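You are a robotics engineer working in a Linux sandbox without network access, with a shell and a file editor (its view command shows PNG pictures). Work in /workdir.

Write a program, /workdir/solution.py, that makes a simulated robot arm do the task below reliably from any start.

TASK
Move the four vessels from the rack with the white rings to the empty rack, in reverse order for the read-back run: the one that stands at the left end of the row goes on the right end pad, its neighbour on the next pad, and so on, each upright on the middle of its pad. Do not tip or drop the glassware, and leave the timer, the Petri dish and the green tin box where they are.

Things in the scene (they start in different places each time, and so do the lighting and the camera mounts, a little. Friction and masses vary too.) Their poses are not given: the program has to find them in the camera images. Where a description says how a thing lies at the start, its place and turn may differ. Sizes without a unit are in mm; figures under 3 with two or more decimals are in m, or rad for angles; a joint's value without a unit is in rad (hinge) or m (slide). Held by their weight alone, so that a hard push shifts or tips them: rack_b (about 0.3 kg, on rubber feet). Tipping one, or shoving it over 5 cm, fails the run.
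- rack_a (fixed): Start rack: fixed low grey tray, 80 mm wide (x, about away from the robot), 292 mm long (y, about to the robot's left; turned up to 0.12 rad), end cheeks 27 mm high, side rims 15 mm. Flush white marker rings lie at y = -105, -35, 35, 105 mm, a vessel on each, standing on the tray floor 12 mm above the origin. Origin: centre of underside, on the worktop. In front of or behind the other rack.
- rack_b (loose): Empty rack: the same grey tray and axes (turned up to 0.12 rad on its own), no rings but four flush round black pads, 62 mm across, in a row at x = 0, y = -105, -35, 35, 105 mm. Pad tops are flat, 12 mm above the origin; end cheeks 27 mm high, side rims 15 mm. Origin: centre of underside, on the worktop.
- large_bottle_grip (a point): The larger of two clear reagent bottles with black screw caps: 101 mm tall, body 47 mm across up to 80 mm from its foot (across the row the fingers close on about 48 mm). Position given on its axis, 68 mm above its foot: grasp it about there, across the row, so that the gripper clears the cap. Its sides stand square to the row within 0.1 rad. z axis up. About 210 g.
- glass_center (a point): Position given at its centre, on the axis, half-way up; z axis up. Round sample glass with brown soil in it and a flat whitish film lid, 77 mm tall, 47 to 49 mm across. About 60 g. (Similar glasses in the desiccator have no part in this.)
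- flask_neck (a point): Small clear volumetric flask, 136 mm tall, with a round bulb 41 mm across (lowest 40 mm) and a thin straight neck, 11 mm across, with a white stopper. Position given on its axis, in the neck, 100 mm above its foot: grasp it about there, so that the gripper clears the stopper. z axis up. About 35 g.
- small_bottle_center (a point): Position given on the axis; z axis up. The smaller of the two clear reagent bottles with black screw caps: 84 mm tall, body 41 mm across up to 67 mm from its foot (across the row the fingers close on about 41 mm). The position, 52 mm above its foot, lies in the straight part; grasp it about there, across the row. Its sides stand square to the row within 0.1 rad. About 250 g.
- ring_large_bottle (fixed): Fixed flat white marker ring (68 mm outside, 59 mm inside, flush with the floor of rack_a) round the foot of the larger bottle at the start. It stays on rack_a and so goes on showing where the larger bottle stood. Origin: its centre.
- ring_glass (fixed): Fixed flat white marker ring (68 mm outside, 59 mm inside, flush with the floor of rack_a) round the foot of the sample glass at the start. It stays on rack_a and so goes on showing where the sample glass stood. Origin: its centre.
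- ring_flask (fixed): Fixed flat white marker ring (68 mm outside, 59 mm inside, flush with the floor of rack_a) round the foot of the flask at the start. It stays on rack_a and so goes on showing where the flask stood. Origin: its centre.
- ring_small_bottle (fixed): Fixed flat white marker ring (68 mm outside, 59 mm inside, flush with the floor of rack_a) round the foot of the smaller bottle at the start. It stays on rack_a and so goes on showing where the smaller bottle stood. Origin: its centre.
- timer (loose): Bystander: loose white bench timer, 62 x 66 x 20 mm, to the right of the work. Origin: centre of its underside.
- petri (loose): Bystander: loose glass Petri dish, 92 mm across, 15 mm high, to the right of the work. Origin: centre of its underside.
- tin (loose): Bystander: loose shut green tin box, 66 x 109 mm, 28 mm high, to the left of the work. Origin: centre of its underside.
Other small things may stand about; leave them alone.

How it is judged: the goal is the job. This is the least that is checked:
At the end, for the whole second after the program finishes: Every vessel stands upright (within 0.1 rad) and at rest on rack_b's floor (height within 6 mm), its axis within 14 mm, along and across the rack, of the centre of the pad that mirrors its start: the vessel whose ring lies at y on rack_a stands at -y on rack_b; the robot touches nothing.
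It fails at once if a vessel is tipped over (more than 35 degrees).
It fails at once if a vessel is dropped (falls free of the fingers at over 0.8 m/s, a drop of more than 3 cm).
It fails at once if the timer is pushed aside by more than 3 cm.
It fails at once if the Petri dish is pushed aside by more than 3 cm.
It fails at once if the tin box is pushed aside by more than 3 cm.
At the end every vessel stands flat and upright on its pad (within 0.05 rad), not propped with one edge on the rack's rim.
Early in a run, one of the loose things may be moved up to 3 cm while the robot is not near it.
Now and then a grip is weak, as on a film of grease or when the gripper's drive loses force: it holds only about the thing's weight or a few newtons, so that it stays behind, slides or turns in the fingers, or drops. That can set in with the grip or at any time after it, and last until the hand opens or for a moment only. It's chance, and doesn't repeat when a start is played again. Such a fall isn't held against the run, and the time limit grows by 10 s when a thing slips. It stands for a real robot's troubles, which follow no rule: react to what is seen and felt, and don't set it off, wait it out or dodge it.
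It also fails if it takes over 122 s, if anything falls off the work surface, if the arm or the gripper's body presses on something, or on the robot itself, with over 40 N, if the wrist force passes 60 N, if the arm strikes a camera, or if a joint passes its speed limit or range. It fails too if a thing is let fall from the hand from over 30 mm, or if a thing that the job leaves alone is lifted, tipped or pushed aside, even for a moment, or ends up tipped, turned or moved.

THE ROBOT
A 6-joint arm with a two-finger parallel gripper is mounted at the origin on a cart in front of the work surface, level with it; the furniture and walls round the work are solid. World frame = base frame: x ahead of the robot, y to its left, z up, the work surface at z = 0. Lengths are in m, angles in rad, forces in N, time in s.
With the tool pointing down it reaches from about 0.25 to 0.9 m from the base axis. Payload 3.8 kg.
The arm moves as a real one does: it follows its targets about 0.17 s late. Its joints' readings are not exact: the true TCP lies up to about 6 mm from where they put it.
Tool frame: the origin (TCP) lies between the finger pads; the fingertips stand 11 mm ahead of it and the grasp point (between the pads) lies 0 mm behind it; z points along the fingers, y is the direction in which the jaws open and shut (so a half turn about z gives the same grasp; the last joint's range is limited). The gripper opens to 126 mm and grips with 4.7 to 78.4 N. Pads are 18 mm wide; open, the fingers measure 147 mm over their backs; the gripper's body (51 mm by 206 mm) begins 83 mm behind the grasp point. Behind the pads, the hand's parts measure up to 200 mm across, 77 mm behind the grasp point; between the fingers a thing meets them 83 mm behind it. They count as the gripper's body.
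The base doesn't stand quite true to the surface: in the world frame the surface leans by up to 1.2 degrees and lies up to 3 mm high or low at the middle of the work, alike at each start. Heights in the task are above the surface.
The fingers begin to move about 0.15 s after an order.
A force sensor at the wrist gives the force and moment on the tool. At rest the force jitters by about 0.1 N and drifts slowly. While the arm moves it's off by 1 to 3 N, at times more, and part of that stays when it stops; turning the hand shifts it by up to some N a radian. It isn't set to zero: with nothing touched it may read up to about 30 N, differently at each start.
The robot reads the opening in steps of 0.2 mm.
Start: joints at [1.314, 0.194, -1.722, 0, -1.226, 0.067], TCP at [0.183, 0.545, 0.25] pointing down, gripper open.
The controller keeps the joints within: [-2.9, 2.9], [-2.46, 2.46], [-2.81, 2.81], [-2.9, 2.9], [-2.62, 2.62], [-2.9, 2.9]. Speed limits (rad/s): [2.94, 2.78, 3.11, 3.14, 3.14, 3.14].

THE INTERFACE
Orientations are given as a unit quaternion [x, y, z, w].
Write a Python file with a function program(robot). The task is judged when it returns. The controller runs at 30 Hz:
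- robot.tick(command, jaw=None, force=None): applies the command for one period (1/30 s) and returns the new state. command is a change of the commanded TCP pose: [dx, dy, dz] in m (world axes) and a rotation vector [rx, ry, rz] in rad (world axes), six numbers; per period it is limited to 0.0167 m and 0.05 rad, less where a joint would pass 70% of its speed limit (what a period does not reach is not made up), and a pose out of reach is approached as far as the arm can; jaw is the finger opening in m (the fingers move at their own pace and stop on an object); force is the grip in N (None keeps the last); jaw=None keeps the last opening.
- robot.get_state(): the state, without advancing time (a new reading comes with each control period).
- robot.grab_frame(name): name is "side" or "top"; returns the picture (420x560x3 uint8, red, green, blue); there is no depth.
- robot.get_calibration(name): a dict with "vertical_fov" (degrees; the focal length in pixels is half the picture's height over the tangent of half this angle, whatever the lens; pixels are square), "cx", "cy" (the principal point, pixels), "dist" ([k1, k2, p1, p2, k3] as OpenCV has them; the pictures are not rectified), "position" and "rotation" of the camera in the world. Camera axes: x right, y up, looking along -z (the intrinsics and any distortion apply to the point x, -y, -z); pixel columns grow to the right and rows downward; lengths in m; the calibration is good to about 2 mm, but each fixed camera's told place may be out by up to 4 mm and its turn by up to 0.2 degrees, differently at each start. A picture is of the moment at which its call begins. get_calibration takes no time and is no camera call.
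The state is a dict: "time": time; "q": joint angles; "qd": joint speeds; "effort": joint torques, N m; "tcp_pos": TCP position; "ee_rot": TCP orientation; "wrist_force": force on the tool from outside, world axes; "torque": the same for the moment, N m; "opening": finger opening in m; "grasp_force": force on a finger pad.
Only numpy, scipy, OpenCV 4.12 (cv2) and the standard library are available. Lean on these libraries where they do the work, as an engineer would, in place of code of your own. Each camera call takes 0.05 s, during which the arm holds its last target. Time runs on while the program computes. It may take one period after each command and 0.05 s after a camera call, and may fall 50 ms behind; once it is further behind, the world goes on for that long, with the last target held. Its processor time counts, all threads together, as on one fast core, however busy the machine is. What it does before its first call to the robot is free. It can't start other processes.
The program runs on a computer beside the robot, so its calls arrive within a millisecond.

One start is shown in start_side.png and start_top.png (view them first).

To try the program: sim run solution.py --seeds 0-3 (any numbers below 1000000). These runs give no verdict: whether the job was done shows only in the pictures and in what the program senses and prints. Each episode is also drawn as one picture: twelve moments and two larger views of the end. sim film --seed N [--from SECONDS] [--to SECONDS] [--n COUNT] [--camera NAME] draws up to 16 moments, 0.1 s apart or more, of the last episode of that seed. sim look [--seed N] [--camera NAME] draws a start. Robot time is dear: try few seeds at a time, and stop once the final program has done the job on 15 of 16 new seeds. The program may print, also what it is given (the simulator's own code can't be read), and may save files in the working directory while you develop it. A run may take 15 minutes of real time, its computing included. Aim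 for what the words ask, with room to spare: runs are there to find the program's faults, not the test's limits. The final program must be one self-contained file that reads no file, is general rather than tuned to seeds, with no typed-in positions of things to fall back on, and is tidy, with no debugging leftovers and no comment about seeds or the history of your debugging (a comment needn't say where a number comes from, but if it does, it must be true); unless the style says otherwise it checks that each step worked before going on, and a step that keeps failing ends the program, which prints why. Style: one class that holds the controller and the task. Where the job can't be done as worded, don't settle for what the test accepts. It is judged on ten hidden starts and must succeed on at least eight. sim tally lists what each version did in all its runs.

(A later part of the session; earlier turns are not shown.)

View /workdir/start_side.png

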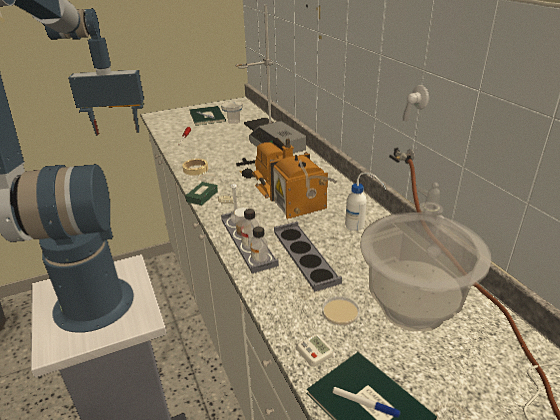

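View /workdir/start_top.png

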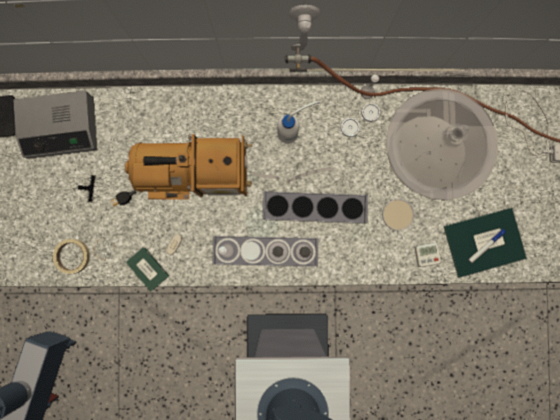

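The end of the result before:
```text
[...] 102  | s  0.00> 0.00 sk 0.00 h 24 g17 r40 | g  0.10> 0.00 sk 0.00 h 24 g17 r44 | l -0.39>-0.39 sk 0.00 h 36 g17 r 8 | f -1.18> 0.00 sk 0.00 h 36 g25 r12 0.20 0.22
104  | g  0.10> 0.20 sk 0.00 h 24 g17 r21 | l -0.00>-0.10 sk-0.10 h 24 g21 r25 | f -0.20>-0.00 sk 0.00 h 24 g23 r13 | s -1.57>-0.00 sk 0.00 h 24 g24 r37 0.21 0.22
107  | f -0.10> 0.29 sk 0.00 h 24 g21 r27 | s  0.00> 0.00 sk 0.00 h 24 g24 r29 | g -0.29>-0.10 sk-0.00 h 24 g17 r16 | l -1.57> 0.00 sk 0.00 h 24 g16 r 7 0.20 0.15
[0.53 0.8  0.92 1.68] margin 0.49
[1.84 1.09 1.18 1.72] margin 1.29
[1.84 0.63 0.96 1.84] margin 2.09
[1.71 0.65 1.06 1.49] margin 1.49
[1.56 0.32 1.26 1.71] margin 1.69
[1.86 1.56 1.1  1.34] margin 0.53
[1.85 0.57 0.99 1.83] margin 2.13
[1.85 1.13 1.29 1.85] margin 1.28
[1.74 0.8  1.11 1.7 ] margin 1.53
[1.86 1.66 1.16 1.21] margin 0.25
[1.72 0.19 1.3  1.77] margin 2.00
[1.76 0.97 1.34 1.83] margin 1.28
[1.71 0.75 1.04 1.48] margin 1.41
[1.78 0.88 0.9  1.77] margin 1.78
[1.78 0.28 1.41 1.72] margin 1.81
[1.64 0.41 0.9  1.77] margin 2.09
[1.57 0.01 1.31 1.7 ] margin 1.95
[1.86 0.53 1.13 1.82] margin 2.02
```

```bash
cd /workdir && cat -n solution.py
```

```bash
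cd /workdir && cat t9.py; cat t10.py; cat ed.py; ls; ls data | head -80; sim tally
```

```text
     1	"""Move four vessels from the ringed rack to the empty rack, in reverse order.
     2	
     3	Both cameras are first registered on the hand, so that what they show is in the arm's own
     4	coordinates. Each vessel is then carried just above the rims, round its neighbours, so that one
     5	which slips lands on its foot, still between the fingers. The side camera watches it on the way;
     6	if the grip fails, the vessel is stood on the nearest flat spot, found again and gripped afresh.
     7	The jaws lie across the rows, except where the hand's long body must turn away from tall apparatus.
     8	
     9	A rack's pose is (x, y, yaw). A vessel's place is the centre of its foot. Units: m, rad, N, s.
    10	"""
    11	from itertools import product
    12	from types import SimpleNamespace
    13	
    14	import cv2
    15	import numpy as np
    16	from scipy.ndimage import binary_fill_holes, distance_transform_edt, map_coordinates
    17	from scipy.optimize import linear_sum_assignment, minimize
    18	from scipy.spatial.transform import Rotation
    19	
    20	
    21	class RackTransfer:
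    22	    """The arm's controller, the perception and the task."""
    23	
    24	    PERIOD = 1 / 30
    25	    UP = np.array([0.0, 0.0, 1.0])
    26	    CIRCLE = np.array([[np.cos(a), np.sin(a), 0.0] for a in np.arange(24) * np.pi / 12])
    27	
    28	    # Racks.
    29	    SLOTS = np.array([-0.105, -0.035, 0.035, 0.105])
    30	    RACK_HALF = np.array([0.040, 0.146])
    31	    FLOOR, CHEEK = 0.012, 0.027
    32	
    33	    # Vessels; heights are above the foot and include the "head": the cap, lid or stopper. head_z is
    34	    # the height of its outline as seen from above, edge_z that of its lower edge as seen from the side.
    35	    # The bottles have dark heads and a square section, of which radius is half the side.
    36	    KINDS = {
    37	        "large bottle": dict(height=0.120, radius=0.024, width=0.048, grasp=0.064, grip=16, bottle=True,
    38	                             head_radius=0.013, head_z=0.112, edge_z=0.092),
    39	        "small bottle": dict(height=0.103, radius=0.021, width=0.041, grasp=0.055, grip=16, bottle=True,
    40	                             head_radius=0.013, head_z=0.094, edge_z=0.075),
    41	        "glass": dict(height=0.077, radius=0.0245, width=0.048, grasp=0.055, grip=10, bottle=False,
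    42	                      head_radius=0.0245, head_z=0.075, edge_z=0.057),
    43	        "flask": dict(height=0.136, radius=0.0205, width=0.011, grasp=0.100, grip=10, bottle=False,
    44	                      head_radius=0.008, head_z=0.132, edge_z=0.125),
    45	    }
    46	    HIGHEST_BODY_GRASP = 0.065
    47	
    48	    # Hand. Its white back face is the mark on which the cameras are registered.
    49	    BACK_CENTRE = np.array([0.0, 0.004, -0.185])    # tool frame; y was measured from where vessels land
    50	    BACK_HALF = np.array([0.023, 0.0973])
    51	    BODY_HALF = np.array([0.103, 0.0255])
    52	    BODY_SETBACK = 0.077
    53	    FINGER_THICKNESS, PAD_HALF_WIDTH = 0.012, 0.010
    54	
    55	    # The hand's yaw is the heading of its jaw axis. Beyond MAX_YAW the last joint runs out of range.
    56	    TURNS = np.arange(-18, 9) * np.pi / 32
    57	    MAX_YAW = 0.75
    58	    MAP_CENTRE, MAP_REACH, MAP_STEP = np.array([0.55, 0.0, 0.18]), 0.44, 0.004
    59	    MAP_YAWS = np.linspace(-1.9, 0.8, 28)
    60	    BODY_MARGIN = 0.013
    61	
    62	    TRAVEL_Z = 0.19          # the fingertips clear every vessel
    63	    PARK_X = 0.27            # the arm hides neither rack
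    64	    CARRY_HEIGHT = 0.024     # foot above the worktop
    65	    CARRY_SPEED = 0.07
    66	    BUMP_FORCE = 6.0
    67	    SLIDE_LIMIT = 0.0045
    68	    TOLERANCE = 0.007
    69	    TRIES = 5
    70	
    71	    def __init__(self, robot):
    72	        self.robot = robot
    73	        self.state = robot.get_state()
    74	        self.target = np.array(self.state["tcp_pos"], float)
    75	        self.target_rot = Rotation.from_quat(self.state["ee_rot"])
    76	        jaw_axis = self.target_rot.as_matrix()[:, 1]
    77	        self.yaw = np.arctan2(jaw_axis[1], jaw_axis[0])
    78	        self.cameras = {name: self.camera(name) for name in ("top", "side")}
    79	        self.normal, self.level = self.UP.copy(), 0.0    # the worktop: normal @ point = level
    80	        self.rack_a = self.rack_b = self.first_top = self.room = self.hold = None
    81	        self.vessels = []
    82	
    83	    def say(self, text):
    84	        print(f"[{self.state['time']:5.1f} s] {text}")
    85	
    86	    # ------------------------------------------------------------------ geometry
    87	
    88	    @staticmethod
    89	    def axes(yaw):
    90	        """Rows: the directions across and along a row that is turned by yaw."""
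    91	        return np.array([[np.cos(yaw), np.sin(yaw), 0.0], [-np.sin(yaw), np.cos(yaw), 0.0]])
    92	
    93	    @staticmethod
    94	    def grid(centre, reach, step):
    95	        """A level square of points."""
    96	        k = np.arange(-reach, reach + step / 2, step)
    97	        return centre + np.stack(np.broadcast_arrays(k[:, None], k[None, :], 0.0), -1)
    98	
    99	    def above_worktop(self, points, height):
   100	        xy = points[..., :2]
   101	        return np.concatenate([xy, (self.level + height - xy @ self.normal[:2])[..., None]], -1)
   102	
   103	    def slots(self, rack):
   104	        return self.above_worktop(rack[:2] + self.SLOTS[:, None] * self.axes(rack[2])[1, :2], self.FLOOR)
   105	
   106	    def pad(self, vessel):
   107	        return self.slots(self.rack_b)[-1 - vessel.ring]
   108	
   109	    def offset(self, vessel):
   110	        return np.linalg.norm((vessel.foot - self.pad(vessel))[:2])
   111	
   112	    def in_rack_frame(self, rack, points):
   113	        return (points[..., :2] - rack[:2]) @ self.axes(rack[2])[:, :2].T
   114	
   115	    @staticmethod
   116	    def box_distance(offsets, half):
   117	        return np.linalg.norm(np.maximum(np.abs(offsets) - half, 0), axis=-1)
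   118	
   119	    # ------------------------------------------------------------------ pictures
   120	
   121	    def camera(self, name):
   122	        cal = self.robot.get_calibration(name)
   123	        return SimpleNamespace(
   124	            focal=210 / np.tan(np.radians(cal["vertical_fov"]) / 2),
   125	            centre=np.array([cal["cx"], cal["cy"]]),
   126	            dist=np.array(cal["dist"], float),
   127	            position=np.array(cal["position"], float),
   128	            axes=Rotation.from_quat(cal["rotation"]).as_matrix() * [1, -1, -1])
   129	
   130	    def project(self, name, points):
   131	        """Pixels of world points; much faster than cv2.projectPoints, which also makes Jacobians."""
   132	        cam = self.cameras[name]
   133	        local = (points - cam.position) @ cam.axes
   134	        x, y = local[..., 0] / local[..., 2], local[..., 1] / local[..., 2]
   135	        k1, k2, p1, p2, k3 = cam.dist
   136	        r2 = x * x + y * y
   137	        radial = 1 + r2 * (k1 + r2 * (k2 + r2 * k3))
   138	        u = x * radial + 2 * p1 * x * y + p2 * (r2 + 2 * x * x)
   139	        v = y * radial + 2 * p2 * x * y + p1 * (r2 + 2 * y * y)
   140	        return np.stack([u, v], -1) * cam.focal + cam.centre
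   141	
   142	    def view(self, name):
   143	        """A picture on a log scale, so that contrasts do not depend on the lighting."""
   144	        rgb = self.robot.grab_frame(name).astype(np.float32) + 12
   145	        return SimpleNamespace(name=name, colour=cv2.log(rgb), grey=cv2.log(cv2.cvtColor(rgb, cv2.COLOR_RGB2GRAY)))
   146	
   147	    def sample(self, view, points, colour=False):
   148	        image = view.colour if colour else view.grey
   149	        pixels = self.project(view.name, points).astype(np.float32)
   150	        values = cv2.remap(image, pixels.reshape(-1, pixels.shape[-2], 2), None, cv2.INTER_LINEAR,
   151	                           borderMode=cv2.BORDER_REPLICATE)
   152	        return values.reshape(pixels.shape[:-1] + image.shape[2:])
   153	
   154	    def around(self, view, centres, radius, colour=False):
   155	        return self.sample(view, centres[..., None, :] + radius * self.CIRCLE, colour)
   156	
   157	    def contrast(self, view, centres, bright_radius, dark_radius, scale):
   158	        """How much brighter one circle is than another all the way round, from -1 to 1."""
   159	        step = self.around(view, centres, bright_radius) - self.around(view, centres, dark_radius)
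   160	        return np.tanh(step / scale).mean(-1)
   161	
   162	    def ring_score(self, view, centres):
   163	        beside = np.maximum(self.around(view, centres, 0.027), self.around(view, centres, 0.0365))
   164	        return np.tanh((self.around(view, centres, 0.0318) - beside) / 0.2).mean(-1)
   165	
   166	    def pad_score(self, views, centres):
   167	        return np.mean([self.contrast(view, centres, 0.034, 0.028, 0.8) for view in views], 0)
   168	
   169	    def cap_score(self, top, centres):
   170	        return self.contrast(top, centres, 0.016, 0.010, 0.5)
   171	
   172	    def top_score(self, top, vessel, feet):
   173	        """How well the top picture shows the vessel standing upright at each of the places."""
   174	        heads = feet + vessel.head_z * self.normal
   175	
   176	        def unlike_head(radius):
   177	            difference = np.linalg.norm(self.around(top, heads, radius, True) - vessel.colour, axis=-1)
   178	            return np.tanh(difference / (0.5 if vessel.bottle else 0.2)).mean(-1)
   179	
   180	        radius = vessel.head_radius
   181	        score = unlike_head(radius + 0.0035) - (unlike_head(radius - 0.0035) + unlike_head(0.3 * radius)) / 2
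   182	        if vessel.bottle:
   183	            score = (score + self.cap_score(top, heads)) / 2
   184	            if (np.abs(self.in_rack_frame(self.rack_b, vessel.foot)) < self.RACK_HALF).all():    # pale on a black pad
   185	                bases = feet + 0.015 * self.normal
   186	                score += 0.7 * self.contrast(top, bases, vessel.radius - 0.004, vessel.radius + 0.003, 0.4)
   187	            return score
   188	        if vessel.name != "flask":
   189	            return score
   190	        bulbs = feet + vessel.radius * self.normal
   191	        if vessel.foot @ self.normal - self.level > self.FLOOR / 2:
   192	            return (score + self.contrast(top, bulbs, 0.016, 0.024, 0.2)) / 2
   193	
   194	        # On the worktop the bulb is no brighter than its ground, but it hides the speckles.
   195	        def changed(radius):
   196	            change = self.around(top, bulbs, radius, True) - self.around(self.first_top, bulbs, radius, True)
   197	            return np.tanh(np.linalg.norm(change, axis=-1) / 0.15).mean(-1)
   198	
   199	        return (score + (changed(0.008) + changed(0.016)) / 2 - changed(0.025)) / 2
   200	
   201	    def sideways(self, point):
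   202	        """The level direction that runs across the side picture at the point."""
   203	        sight = point - self.cameras["side"].position
   204	        return np.cross(sight, self.UP) / np.linalg.norm(sight[:2])
   205	
   206	    def side_score(self, side, vessel, feet):
   207	        """How well the side picture shows the lower edge of the vessel's head above each of the places."""
   208	        across = vessel.head_radius * np.linspace(-0.6, 0.6, 5)[:, None] * self.sideways(feet[0])
   209	        edge = feet[:, None] + vessel.edge_z * self.normal + across
   210	        step = self.sample(side, edge + 0.005 * self.UP) - self.sample(side, edge - 0.005 * self.UP)
   211	        return np.tanh(step / (-0.4 if vessel.bottle else 0.3)).mean(-1)
   212	
   213	    def head_edges(self, side, vessel, foot, heights):
   214	        """Strength of an edge like the lower one of the vessel's head, at heights 1 mm apart."""
   215	        half = round(400 * vessel.head_radius)
   216	        rows = heights[0] + 0.001 * np.arange(-6, len(heights) + 6)
   217	        columns = 0.001 * np.arange(-half - 6, half + 7)
   218	        patch = self.sample(side, foot + rows[:, None, None] * self.UP + columns[:, None] * self.sideways(foot))
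   219	        patch = cv2.blur(patch, (2 * half + 1, 5))[:, half:-half]
   220	        step = (patch[9:-3] - patch[3:-9]) * (-1 if vessel.bottle else 1)
   221	        return step.max(1)
   222	
   223	    @staticmethod
   224	    def maximise(score, start, steps):
   225	        simplex = start + np.vstack([np.zeros(len(start)), np.diag(steps)])
   226	        fit = minimize(lambda p: -score(p), start, method="Nelder-Mead",
   227	                       options=dict(initial_simplex=simplex, xatol=2e-4, fatol=1e-3, maxfev=150))
   228	        return fit.x, -fit.fun
   229	
   230	    def best_near(self, score, centre, reach):
   231	        """The best-scoring point of a level square, coarse to fine, and its score."""
   232	        for span, step in ((reach, 0.002), (0.002, 0.0005)):
   233	            points = self.grid(centre, span, step).reshape(-1, 3)
   234	            scores = score(points)
   235	            centre = points[scores.argmax()]
   236	        return centre, scores.max()
   237	
   238	    # ------------------------------------------------------------------ finding things
   239	
   240	    def register_cameras(self):
   241	        """Show the hand to both cameras and shift each so that it agrees with the arm."""
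   242	        self.move(self.cameras["top"].position * [1, 1, 0] + [0.05, -0.06, self.TRAVEL_Z], 0.0, speed=0.4)
   243	        self.settle()
   244	        hand = Rotation.from_quat(self.state["ee_rot"]).as_matrix()
   245	        centre = self.state["tcp_pos"] + hand @ self.BACK_CENTRE
   246	        width, length = self.BACK_HALF
   247	        outline, outward = [], []
   248	        for sign, t in product((-1, 1), np.linspace(-1, 1, 9)):    # the wrist hides the middle
   249	            outline += [[0.8 * width * t, sign * length]]
   250	            outline += [[sign * width, end * length * (0.8 + 0.14 * t)] for end in (-1, 1)]
   251	            outward += [[0, sign], [sign, 0], [sign, 0]]
   252	        outline, outward = outline @ hand[:, :2].T, 0.0015 * (outward @ hand[:, :2].T)
   253	
   254	        for name, cam in self.cameras.items():
   255	            view = self.view(name)
   256	
   257	            def score(centres):
   258	                edge = centres[:, None] + outline
   259	                return np.tanh((self.sample(view, edge - outward) - self.sample(view, edge + outward)) / 0.5).mean(-1)
   260	
   261	            seen, quality = self.best_near(score, centre, 0.028)
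   262	            if quality < 0.2:
   263	                raise RuntimeError(f"the {name} camera does not show the hand")
   264	            sight = (centre - cam.position) / np.linalg.norm(centre - cam.position)
   265	            cam.position -= seen - centre - sight * ((seen - centre) @ sight)
< truncated lines 266-545 >
...sets[..., 0]
   546	        return in_tray, off_racks & (sides < 0)    # only between the racks
   547	
   548	    def lowest_tcp(self, vessel, points, yaws):
   549	        """The least TCP height at the points that keeps the hand's body above the other vessels."""
   550	        lowest, cos, sin = -np.inf, np.cos(yaws), np.sin(yaws)
   551	        for other in self.others(vessel):
   552	            dx, dy = other.foot[0] - points[..., 0], other.foot[1] - points[..., 1]
   553	            beside = self.box_distance(np.stack([cos * dx + sin * dy, cos * dy - sin * dx], -1), self.BODY_HALF)
   554	            clear = other.foot[2] + other.height + 0.005 - self.BODY_SETBACK
   555	            lowest = np.where(beside < other.head_radius + 0.008, np.maximum(lowest, clear), lowest)
   556	        return lowest
   557	
   558	    def plan_along(self, vessel, path, last_yaw):
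   559	        """Heights and yaws for a path over the worktop: its cost, and rows of (x, y, z, yaw) of the foot."""
   560	        arc = np.r_[0, np.cumsum(np.linalg.norm(np.diff(path, axis=0), axis=1))]
   561	        apart = np.maximum(np.abs(arc[:, None] - arc) - 0.008, 0)
   562	
   563	        def ramped(needs, slope):
   564	            return np.maximum((needs - slope * apart).max(1), 0)
   565	
   566	        options = self.TURNS[self.TURNS < self.MAX_YAW]
   567	        turns = options[(self.crowding(path[:, None], options) + 0.004 * np.abs(options)).argmin(1)]
   568	        turns[[0, -1]] = self.yaw, last_yaw
   569	        yaws = ramped(turns, 12) - ramped(-turns, 12)
   570	        skew = self.skew(vessel)
   571	        height = np.where(self.cheek_gap(vessel, path, yaws - skew) < 0.006, self.CHEEK + 0.009, self.CARRY_HEIGHT)
   572	        height = np.maximum(height, self.lowest_tcp(vessel, path, yaws) - self.hold.grasp - path[:, 2])
   573	        squeeze = 2 * self.crowding(path, yaws).max()
   574	        for other in self.others(vessel):
   575	            gap = self.gap(vessel, other, path, yaws, skew, self.hold.opening)
   576	            squeeze += max(0.016 - gap.min(), 0)
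   577	            height = np.maximum(height, (gap < 0.006) * (self.FLOOR + other.height + 0.01))
   578	        over_rim = ~np.any(self.footing(vessel, path, yaws - skew), 0)
   579	        cost = 10 * (height.max() + squeeze) + 0.1 * np.abs(yaws).max() + np.diff(arc) @ (1 + over_rim[1:])
   580	        poses = np.c_[path + ramped(height, 1)[:, None] * self.UP, yaws]
   581	        return cost, np.vstack([poses, np.r_[poses[-1, :3], last_yaw]])
   582	
   583	    def route(self, vessel):
   584	        """The foot's way to above its pad, in two parts: out of its row and along the lane; into the rack."""
   585	        start, goal = self.held_foot(), self.pad(vessel)
   586	        toward_b = np.sign(self.rack_b[0] - self.rack_a[0])
   587	        out_of, into = (toward_b * self.axes(rack[2])[0] for rack in (self.rack_a, self.rack_b))
   588	        lanes = np.array([0.0, 0.018, 0.035, 0.047, 0.059, 0.071, 0.083, 0.095])
   589	        over_b = abs(self.in_rack_frame(self.rack_b, start)[0]) < self.RACK_HALF[0]
   590	        last_yaw = self.standing_yaw(vessel, goal, self.rack_b[2] + self.skew(vessel))
   591	        options = []
   592	        for out, back in product(-lanes if over_b else lanes, lanes):
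   593	            corners = [start, start + out * out_of, goal - back * into, goal]
   594	            legs = [np.linspace(a, b, int(np.linalg.norm(b - a) / 0.004) + 2) for a, b in zip(corners, corners[1:])]
   595	            cost, poses = self.plan_along(vessel, self.above_worktop(np.concatenate(legs), 0.0), last_yaw)
   596	            if not over_b:    # by preference, the last look at the rack is taken from outside it
   597	                cost += 5 * max(0.047 - back, 0)
   598	            options.append((cost, np.split(poses, [len(legs[0]) + len(legs[1])])))
   599	        return min(options, key=lambda option: option[0])[1]
   600	
   601	    def refuge(self, vessel):
   602	        """The nearest flat spot, by preference across the row: that way the pads keep it upright."""
   603	        here, skew = self.held_foot(), self.skew(vessel)
   604	        spots = np.vstack([self.grid(here, 0.08, 0.004).reshape(-1, 3), vessel.foot, self.pad(vessel)])
   605	        in_tray, on_worktop = self.footing(vessel, spots, self.yaw - skew)
   606	        spots = self.above_worktop(spots, self.FLOOR * in_tray)[in_tray | on_worktop]
   607	        ways = here + np.linspace(0.2, 1, 5)[:, None, None] * (spots - here)
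   608	        faults = 30 * self.crowding(spots, self.yaw) + (self.cheek_gap(vessel, ways, self.yaw - skew) == 0).any(0)
   609	        faults += self.lowest_tcp(vessel, spots, self.yaw) > spots[:, 2] + max(vessel.grasp, self.HIGHEST_BODY_GRASP)
   610	        for other in self.others(vessel):
   611	            faults += 3 * (self.gap(vessel, other, ways, self.yaw, skew, self.hold.opening) < 0.004).any(0)
   612	            faults += self.gap(vessel, other, spots, self.yaw, skew, self.open_width(vessel, skew)) < 0.004
   613	        distance = np.abs((spots - here) @ self.axes(self.yaw).T) @ [1, 3]
   614	        distance[-1] -= 0.012    # the pad is worth a few millimetres more
   615	        return spots[(faults + distance).argmin()]
   616	
   617	    # ------------------------------------------------------------------ handling
   618	
   619	    def held_foot(self):
   620	        return self.target - self.hold.grasp * self.UP
   621	
   622	    def skew(self, vessel):
   623	        """The angle from the held vessel's sides to the jaws; nil once the pads have pressed it square."""
   624	        return self.hold.skew if self.state["opening"] > vessel.width + 0.003 else 0.0
   625	
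   626	    def edges_in_hand(self, vessel, heights):
   627	        foot = self.state["tcp_pos"] - self.hold.grasp * self.UP
   628	        return self.head_edges(self.view("side"), vessel, foot, heights)
   629	
   630	    def grip_feels_firm(self, vessel):
   631	        return (self.state["grasp_force"] > 0.75 * vessel.grip
   632	                and self.state["opening"] > min(self.hold.opening, vessel.width - 0.001) - 0.002)
   633	
   634	    def grip_looks_firm(self, vessel):
   635	        """Whether the vessel's head is still where it was in the hand when the fingers closed."""
   636	        slides = 0.001 * np.arange(-30, 9)
   637	        edges = self.edges_in_hand(vessel, self.hold.edge_z + slides)
   638	        in_place = edges[np.abs(slides) < self.SLIDE_LIMIT].max()
   639	        before, self.hold.edge_strength = self.hold.edge_strength, in_place
   640	        if before < 0.2:    # a finger has come to hide it
   641	            return True
   642	        return in_place > 0.4 * before and edges.max() < max(1.1 * in_place, 0.3)
   643	
   644	    def pick(self, vessel):
   645	        """Grip the vessel and lift it clear of the rims; False if it is left standing."""
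   646	        ends = np.array([vessel.foot, self.pad(vessel)])
   647	        yaws = np.array([self.standing_yaw(vessel, ends[0], vessel.yaw),
   648	                         self.standing_yaw(vessel, ends[1], self.rack_b[2])])
   649	        needed = (self.lowest_tcp(vessel, ends, yaws) - ends[:, 2]).max()
   650	        self.hold = SimpleNamespace(grasp=max(vessel.grasp, min(needed, self.HIGHEST_BODY_GRASP)),
   651	                                    skew=vessel.bottle * self.out_of_square(yaws[0] - vessel.yaw))
   652	        self.move(np.r_[vessel.foot[:2], self.TRAVEL_Z], yaws[0], speed=0.4,
   653	                  jaw=float(self.open_width(vessel, self.hold.skew)), force=vessel.grip)
   654	        for _ in range(3):
   655	            if not self.move(vessel.foot + self.hold.grasp * self.UP, speed=0.14, unloaded=self.wait(0.15)):
   656	                self.say(f"the hand met something on its way down to the {vessel.name}")
   657	                return False
   658	            self.wait(0.15)
   659	            self.ease_jaws(vessel.width - 0.005)
   660	            self.wait(0.4, jaw=0.0)
   661	            self.hold.opening = self.state["opening"]
   662	            if not vessel.width - 0.009 < self.hold.opening < 1.42 * vessel.width + 0.003:
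   663	                self.say(f"the fingers missed the {vessel.name}")
   664	                self.release(vessel)
   665	                return False
   666	            heights = vessel.edge_z + 0.001 * np.arange(-10, 11)
   667	            edges = self.edges_in_hand(vessel, heights)
   668	            self.hold.edge_z, self.hold.edge_strength = heights[edges.argmax()], edges.max()
   669	            if self.grip_feels_firm(vessel):
   670	                self.move(self.above_worktop(vessel.foot, self.CARRY_HEIGHT + self.hold.grasp), speed=0.04)
   671	                self.wait(0.3)
   672	                if self.grip_feels_firm(vessel) and self.grip_looks_firm(vessel):
   673	                    return True
   674	                self.lower(vessel.foot)
   675	            self.say(f"weak grip on the {vessel.name}: gripping again")
   676	            self.release(vessel)
   677	        return False
   678	
   679	    def follow(self, vessel, poses):
   680	        """Take the foot through the poses, watching the grip.
   681	
   682	        If the grip fails or the vessel bumps, the hand returns to where all was last well,
   683	        which rights a vessel that has been dragged, and the result is False.
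   684	        """
   685	        poses = np.vstack([np.r_[self.target, self.yaw], poses + [0, 0, self.hold.grasp, 0]])
   686	        arc = np.r_[0, np.cumsum(np.linalg.norm(np.diff(poses, axis=0) * [1, 1, 1, 0.08], axis=1) + 1e-6)]
   687	        start_yaw, unloaded = self.yaw, self.wait(0.1)
   688	        last_well, done, clock = self.target, 0.0, self.state["time"]
   689	        while done < arc[-1] + 0.2 * self.CARRY_SPEED:    # the arm follows its targets late
   690	            for _ in range(3):
   691	                done += self.CARRY_SPEED * min(self.state["time"] - clock, 0.1)
   692	                clock = self.state["time"]
   693	                *position, yaw = (np.interp(done, arc, column) for column in poses.T)
   694	                self.tick(np.array(position), yaw)
   695	                bumped = self.bumped(unloaded, self.yaw - start_yaw)
   696	                fault = "bump" if bumped else None if self.grip_feels_firm(vessel) else "weak grip"
   697	                if fault:
   698	                    break
   699	            position = np.array(self.state["tcp_pos"], float)
   700	            if not fault and not self.grip_looks_firm(vessel):
   701	                # A second alarm at one place comes from something that blocks the view there.
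   702	                if all(np.linalg.norm(position - earlier) > 0.025 for earlier in vessel.alarms):
   703	                    fault = "slip"
   704	                    vessel.alarms.append(position)
   705	            if fault:
   706	                self.say(f"{fault} while carrying the {vessel.name}")
   707	                for _ in range(8):
   708	                    self.tick(last_well if self.state["opening"] > vessel.width / 2 else self.state["tcp_pos"])
   709	                return False
   710	            last_well = position
   711	        return True
   712	
   713	    def carry(self, vessel):
   714	        """Bring the held vessel above its pad, looking at the loose rack before going in."""
   715	        def rack_moved():    # the arm hides part of the rack, so small shifts cannot be told
   716	            return self.follow_rack([self.view("top"), self.view("side")], 0.009)
   717	
   718	        rack_moved()
   719	        for _ in range(3):
   720	            approach, entry = self.route(vessel)
   721	            if not self.follow(vessel, approach):
   722	                return False
   723	            if not rack_moved():
   724	                return self.follow(vessel, entry)
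   725	        return False
   726	
   727	    def lower(self, spot):
   728	        """Go down until the foot touches; a vessel that slides in the fingers gives no signal."""
   729	        unloaded = self.wait(0.15)
   730	        while (height := self.held_foot()[2] - spot[2]) > -0.008:
   731	            self.tick(self.target - (0.025 if height > 0.008 else 0.007) * self.PERIOD * self.UP)
   732	            if self.state["wrist_force"][2] - unloaded[2] > 3.5:
   733	                self.tick(np.r_[self.target[:2], self.state["tcp_pos"][2] + 0.0003])
   734	                break
   735	        self.wait(0.15)
   736	
   737	    def release(self, vessel):
   738	        skew = self.skew(vessel)
   739	        vessel.yaw = self.yaw - skew
   740	        self.ease_jaws(self.open_width(vessel, skew))
   741	        self.wait(0.3)
   742	
   743	    def transfer(self, vessel):
   744	        """One try at taking a vessel to its pad. It ends with the vessel stood down and let go."""
   745	        if not self.pick(vessel):
   746	            return
   747	        if self.carry(vessel):
   748	            spot = self.pad(vessel)
   749	            self.lower(spot)
   750	        elif self.state["opening"] > vessel.width / 2:
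   751	            spot = self.refuge(vessel)
   752	            self.move(np.r_[spot[:2], self.target[2]], speed=0.08, unloaded=self.wait(0.1))
   753	            self.lower(spot)
   754	        else:    # it has left the fingers
   755	            spot = self.above_worktop(self.target, self.FLOOR * self.footing(vessel, self.target, self.yaw)[0])
   756	        self.release(vessel)
   757	        vessel.foot, vessel.seen_in = spot, None
   758	
   759	    # ------------------------------------------------------------------ the task
   760	
   761	    def run(self):
   762	        top, side = self.view("top"), self.view("side")
   763	        self.register_cameras()
   764	        self.find_scene(top, side)
   765	        self.map_apparatus(top)
   766	        self.survey()
   767	        # Working from right to left leaves one side of the lane free and the side camera's view clear.
   768	        while waiting := [vessel for vessel in self.vessels if self.offset(vessel) > self.TOLERANCE]:
   769	            vessel = waiting[0]
   770	            if vessel.tries == self.TRIES:
   771	                raise RuntimeError(f"the {vessel.name} is not on its pad after {self.TRIES} tries")
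   772	            vessel.tries += 1
   773	            self.transfer(vessel)
   774	            self.survey()
   775	        self.say("done; distances from the pads' centres: "
   776	                 + ", ".join(f"{vessel.name} {1000 * self.offset(vessel):.1f} mm" for vessel in self.vessels))
   777	
   778	
   779	def program(robot):
   780	    task = RackTransfer(robot)
   781	    try:
   782	        task.run()
   783	    except RuntimeError as failure:
   784	        task.say(f"stopped: {failure}")
```

```text
from t8 import *
def true_room(p):
    u,v=np.meshgrid(np.linspace(-.103,.103,52),np.linspace(-.0255,.0255,9));out=[]
    for x,y,z,a in p:
        X=x+u*np.cos(a)-v*np.sin(a);Y=y+u*np.sin(a)+v*np.cos(a)
        out.append(min(np.hypot(X-.716,Y+.379).min()-.140,np.hypot(np.maximum(.598-X,0),np.maximum(.107-Y,0)).min(),np.hypot(X-.787,Y-.007).min()-.003))
    return np.min(out,0)*1000
ims=[]
for s in [*range(16),102,104,107]:
    t,top,side=scene(s);t0=time.time();t.map_apparatus(top);t1=time.time()-t0
    if s in(0,6,10,15):t.rack_b=t.rack_b+[.03,0,0]
    elif s%2 and s<99: t.rack_b=t.rack_b+([.02,.02,0] if t.rack_b[0]<t.rack_a[0] else [0,-.03,0])
    P=t.grid(t.MAP_CENTRE,t.MAP_REACH,.002);im=np.exp(t.sample(top,P,True)).copy()
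    r=cv2.resize(t.room[19],im.shape[:2]);im[np.abs(r-.012)<.0015]=(255,0,0);o=''
    for v in t.vessels:
        t.yaw=t.standing_yaw(v,v.foot,v.yaw);sk=v.bottle*t.out_of_square(t.yaw-v.yaw);op=v.width*t.reach(v,sk)/v.radius;t.state=dict(t.state,opening=op)
        t.hold=NS(grasp=v.grasp,skew=sk,opening=op);t.target=v.foot+[0,0,v.grasp+.012];t0=time.time();c=np.vstack(t.route(v));t2=time.time()-t0
        g=min(t.gap(v,x,c[:,:3],c[:,3],t.skew(v),op).min() for x in t.others(v));v.yaw=c[-1,3]-t.skew(v)
        for k in range(0,len(c),7):
            t.target=c[k,:3]+[0,0,v.grasp];y=t.yaw;t.yaw=c[k,3];t.refuge(v);t.yaw=y
        o+=' | %s %5.2f>%5.2f sk%5.2f h%3.0f g%2.0f r%2.0f'%(v.name[0],t.yaw-t.rack_a[2],c[-1,3]-t.rack_b[2],v.bottle*t.out_of_square(v.yaw-t.rack_b[2]),(c[:,:3]@t.normal-t.level).max()*1000,g*1000,true_room(np.vstack([c,np.r_[v.foot,t.yaw]])).clip(0,99));v.foot=t.pad(v)
        px=((c[:,:2]-P[0,0,:2])/.002)[:,::-1];cv2.polylines(im,[px.astype(np.int32)],False,(0,0,255))
        for k in (0,-1):
            b=c[k,:2]+np.array([[1,1],[1,-1],[-1,-1],[-1,1]])*t.BODY_HALF@t.axes(c[k,3])[:,:2];cv2.polylines(im,[((b-P[0,0,:2])/.002)[:,::-1].astype(np.int32)],True,(0,160,0))
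    print('%3d'%s,o,'%.2f %.2f'%(t1,t2));ims.append(im[::-1,::-1][30:350])
ims.append(ims[0]*0)
save('o.png',np.vstack([np.hstack(ims[k:k+4]) for k in range(0,20,4)]))
from t8 import *
import copy
for s in range(16):
    t,top,side=scene(s);o=''
    for v in t.vessels:
        f,q=t.locate(top,side,v);o+=' | %s %s %.2f'%(v.name[:5],((f-v.foot)[:2]*1000).round(),q)
    print(s,t.normal[:2]*1000,o)
for f in sorted(glob.glob('data/r_*')):
    d,t,view=opened(f);print(f)
    with contextlib.redirect_stdout(io.StringIO()):t.find_scene(view(0),view(1))
    t.rack_b=d['b']
    ks=[k for k,(n,st,_) in enumerate(d['frames']) if n=='top' and st['tcp_pos'][0]<.29 and k>1]
    for k,label in((ks[0],'empty pads'),(ks[-1],'full pads'),(ks[-1],'empty rings')):
        o=''
        for v,ring in zip(t.vessels,t.slots(t.rack_a)):
            v.foot=t.pad(v) if 'pads' in label else ring;p,q=t.locate(view(k),view(k+1),v);o+=' | %s %s %.2f'%(v.name[:5],((p-v.foot)[:2]*1000).round(),q)
        print('  ',label,o)
    # tracker replay
    res={}
    for k,(n,st,_) in enumerate(d['frames']):
        if n=='side' and st['grasp_force']>5:
            w=st['opening'];v=[x for x in t.vessels if x.name==('flask' if w<.02 else 'small bottle' if w<.044 else 'large bottle' if st['grasp_force']>13 else 'glass')][0]
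            foot=st['tcp_pos']-[0,0,v.grasp]
            if v.name not in res:
                h=v.edge_z+.001*np.arange(-10,11);e=t.head_edges(view(k),v,foot,h);res[v.name]=[h[e.argmax()],e.max(),[]]
            z0,e0,L=res[v.name];sl=.001*np.arange(-30,9);e=t.head_edges(view(k),v,foot,z0+sl);ip=e[abs(sl)<.0045].max();L.append((ip,ip/e0,e[abs(sl)>.008].max(),e[abs(sl)>.008].max()/ip));res[v.name][1]=ip
    print('   track',' '.join('%s z%.0f min %.2f ratio %.2f rival %.2f/%.2f;'%(n[:5],(r[0]-t.KINDS[n]['edge_z'])*1000,*np.min(r[2],0)[:2],*np.max(r[2],0)[2:]) for n,r in res.items()))
s=open('solution.py').read()
def rep(a,b,n=1):
    global s
    assert s.count(a)==n,(a,s.count(a));s=s.replace(a,b)
def cut(a,b,new):
    global s
    i=s.index(a);j=s.index(b,i);s=s[:i]+new+s[j:]
def done(): open('solution.py','w').write(s)
a.png
b.png
c.png
cap.py
data
dev.py
ed.py
ex1.py
ex2.py
fin.py
h2.py
h3.py
h4.py
h5.py
h6.py
harness.py
inj.py
inj2.py
lib.py
m.txt
o.png
o2.png
off.py
p1.py
pics
solution.py
spy.py
start_side.png
start_top.png
strip.py
surv.py
t1.py
t10.py
t11.py
t12.py
t2.py
t3.py
t4.py
t5.py
t6.py
t7.py
t8.py
t9.py
v1.py
d_4389439.png
d_4434234.png
d_4435657.png
d_4463470.png
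d_4509562.png
d_4521380.png
d_4536853.png
d_4572424.png
d_4688048.png
d_4691037.png
d_4699643.png
d_4702436.png
ex1.pkl
f_4688048.pkl
g_4434234.pkl
g_4443754.pkl
g_4572424.pkl
r_4434234.pkl
r_4435657.pkl
r_4463470.pkl
r_4469808.pkl
r_4509562.pkl
r_4521380.pkl
r_4572424.pkl
r_4665952.pkl
r_4688048.pkl
r_4691037.pkl
r_4692012.pkl
r_4699643.pkl
s0.pkl
s1.pkl
s10.pkl
s102.pkl
s104.pkl
s107.pkl
s11.pkl
s12.pkl
s13.pkl
s14.pkl
s15.pkl
s2.pkl
s3.pkl
s4.pkl
s5.pkl
s6.pkl
s7.pkl
s8.pkl
s9.pkl
versions 1-1: 19 runs
version 2, ex1.py: 1 runs, on seeds 0; peak wrist force 1 N, highest fall 0 mm, largest shift of a thing to be left alone 0 mm
version 3, dev.py: 1 runs, on seeds 0; peak wrist force 16 N, highest fall 0 mm, largest shift of a thing to be left alone 0 mm
version 4, ex2.py: 12 runs, on seeds 1-12; peak wrist force 0 N, highest fall 0 mm, largest shift of a thing to be left alone 0 mm
version 5, dev.py: 1 runs, on seeds 1; peak wrist force 11 N, highest fall 0 mm, largest shift of a thing to be left alone 0 mm
version 6, dev.py: 3 runs, on seeds 5,10,14; peak wrist force 34 N, highest fall 0 mm, largest shift of a thing to be left alone 0 mm
version 7, dev.py: 4 runs, on seeds 0,8,11,13; peak wrist force 42 N, highest fall 0 mm, largest shift of a thing to be left alone 0 mm
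version 8, dev.py: 1 runs, on seeds 8; peak wrist force 10 N, highest fall 0 mm, largest shift of a thing to be left alone 0 mm
version 9, dev.py: 4 runs, on seeds 6,8,12,15; peak wrist force 22 N, highest fall 0 mm, largest shift of a thing to be left alone 0 mm
version 10, dev.py: 4 runs, on seeds 1,3,10,15; peak wrist force 26 N, highest fall 10 mm, largest shift of a thing to be left alone 0 mm
version 11, dev.py: 3 runs, on seeds 5,7,15; peak wrist force 34 N, highest fall 0 mm, largest shift of a thing to be left alone 0 mm
version 12, solution.py: 8 runs, on seeds 100-107; peak wrist force 20 N, highest fall 0 mm, largest shift of a thing to be left alone 0 mm
version 13, dev.py: 2 runs, on seeds 4,10; peak wrist force 13 N, highest fall 0 mm, largest shift of a thing to be left alone 0 mm
The program as it stands hasn't run.
```

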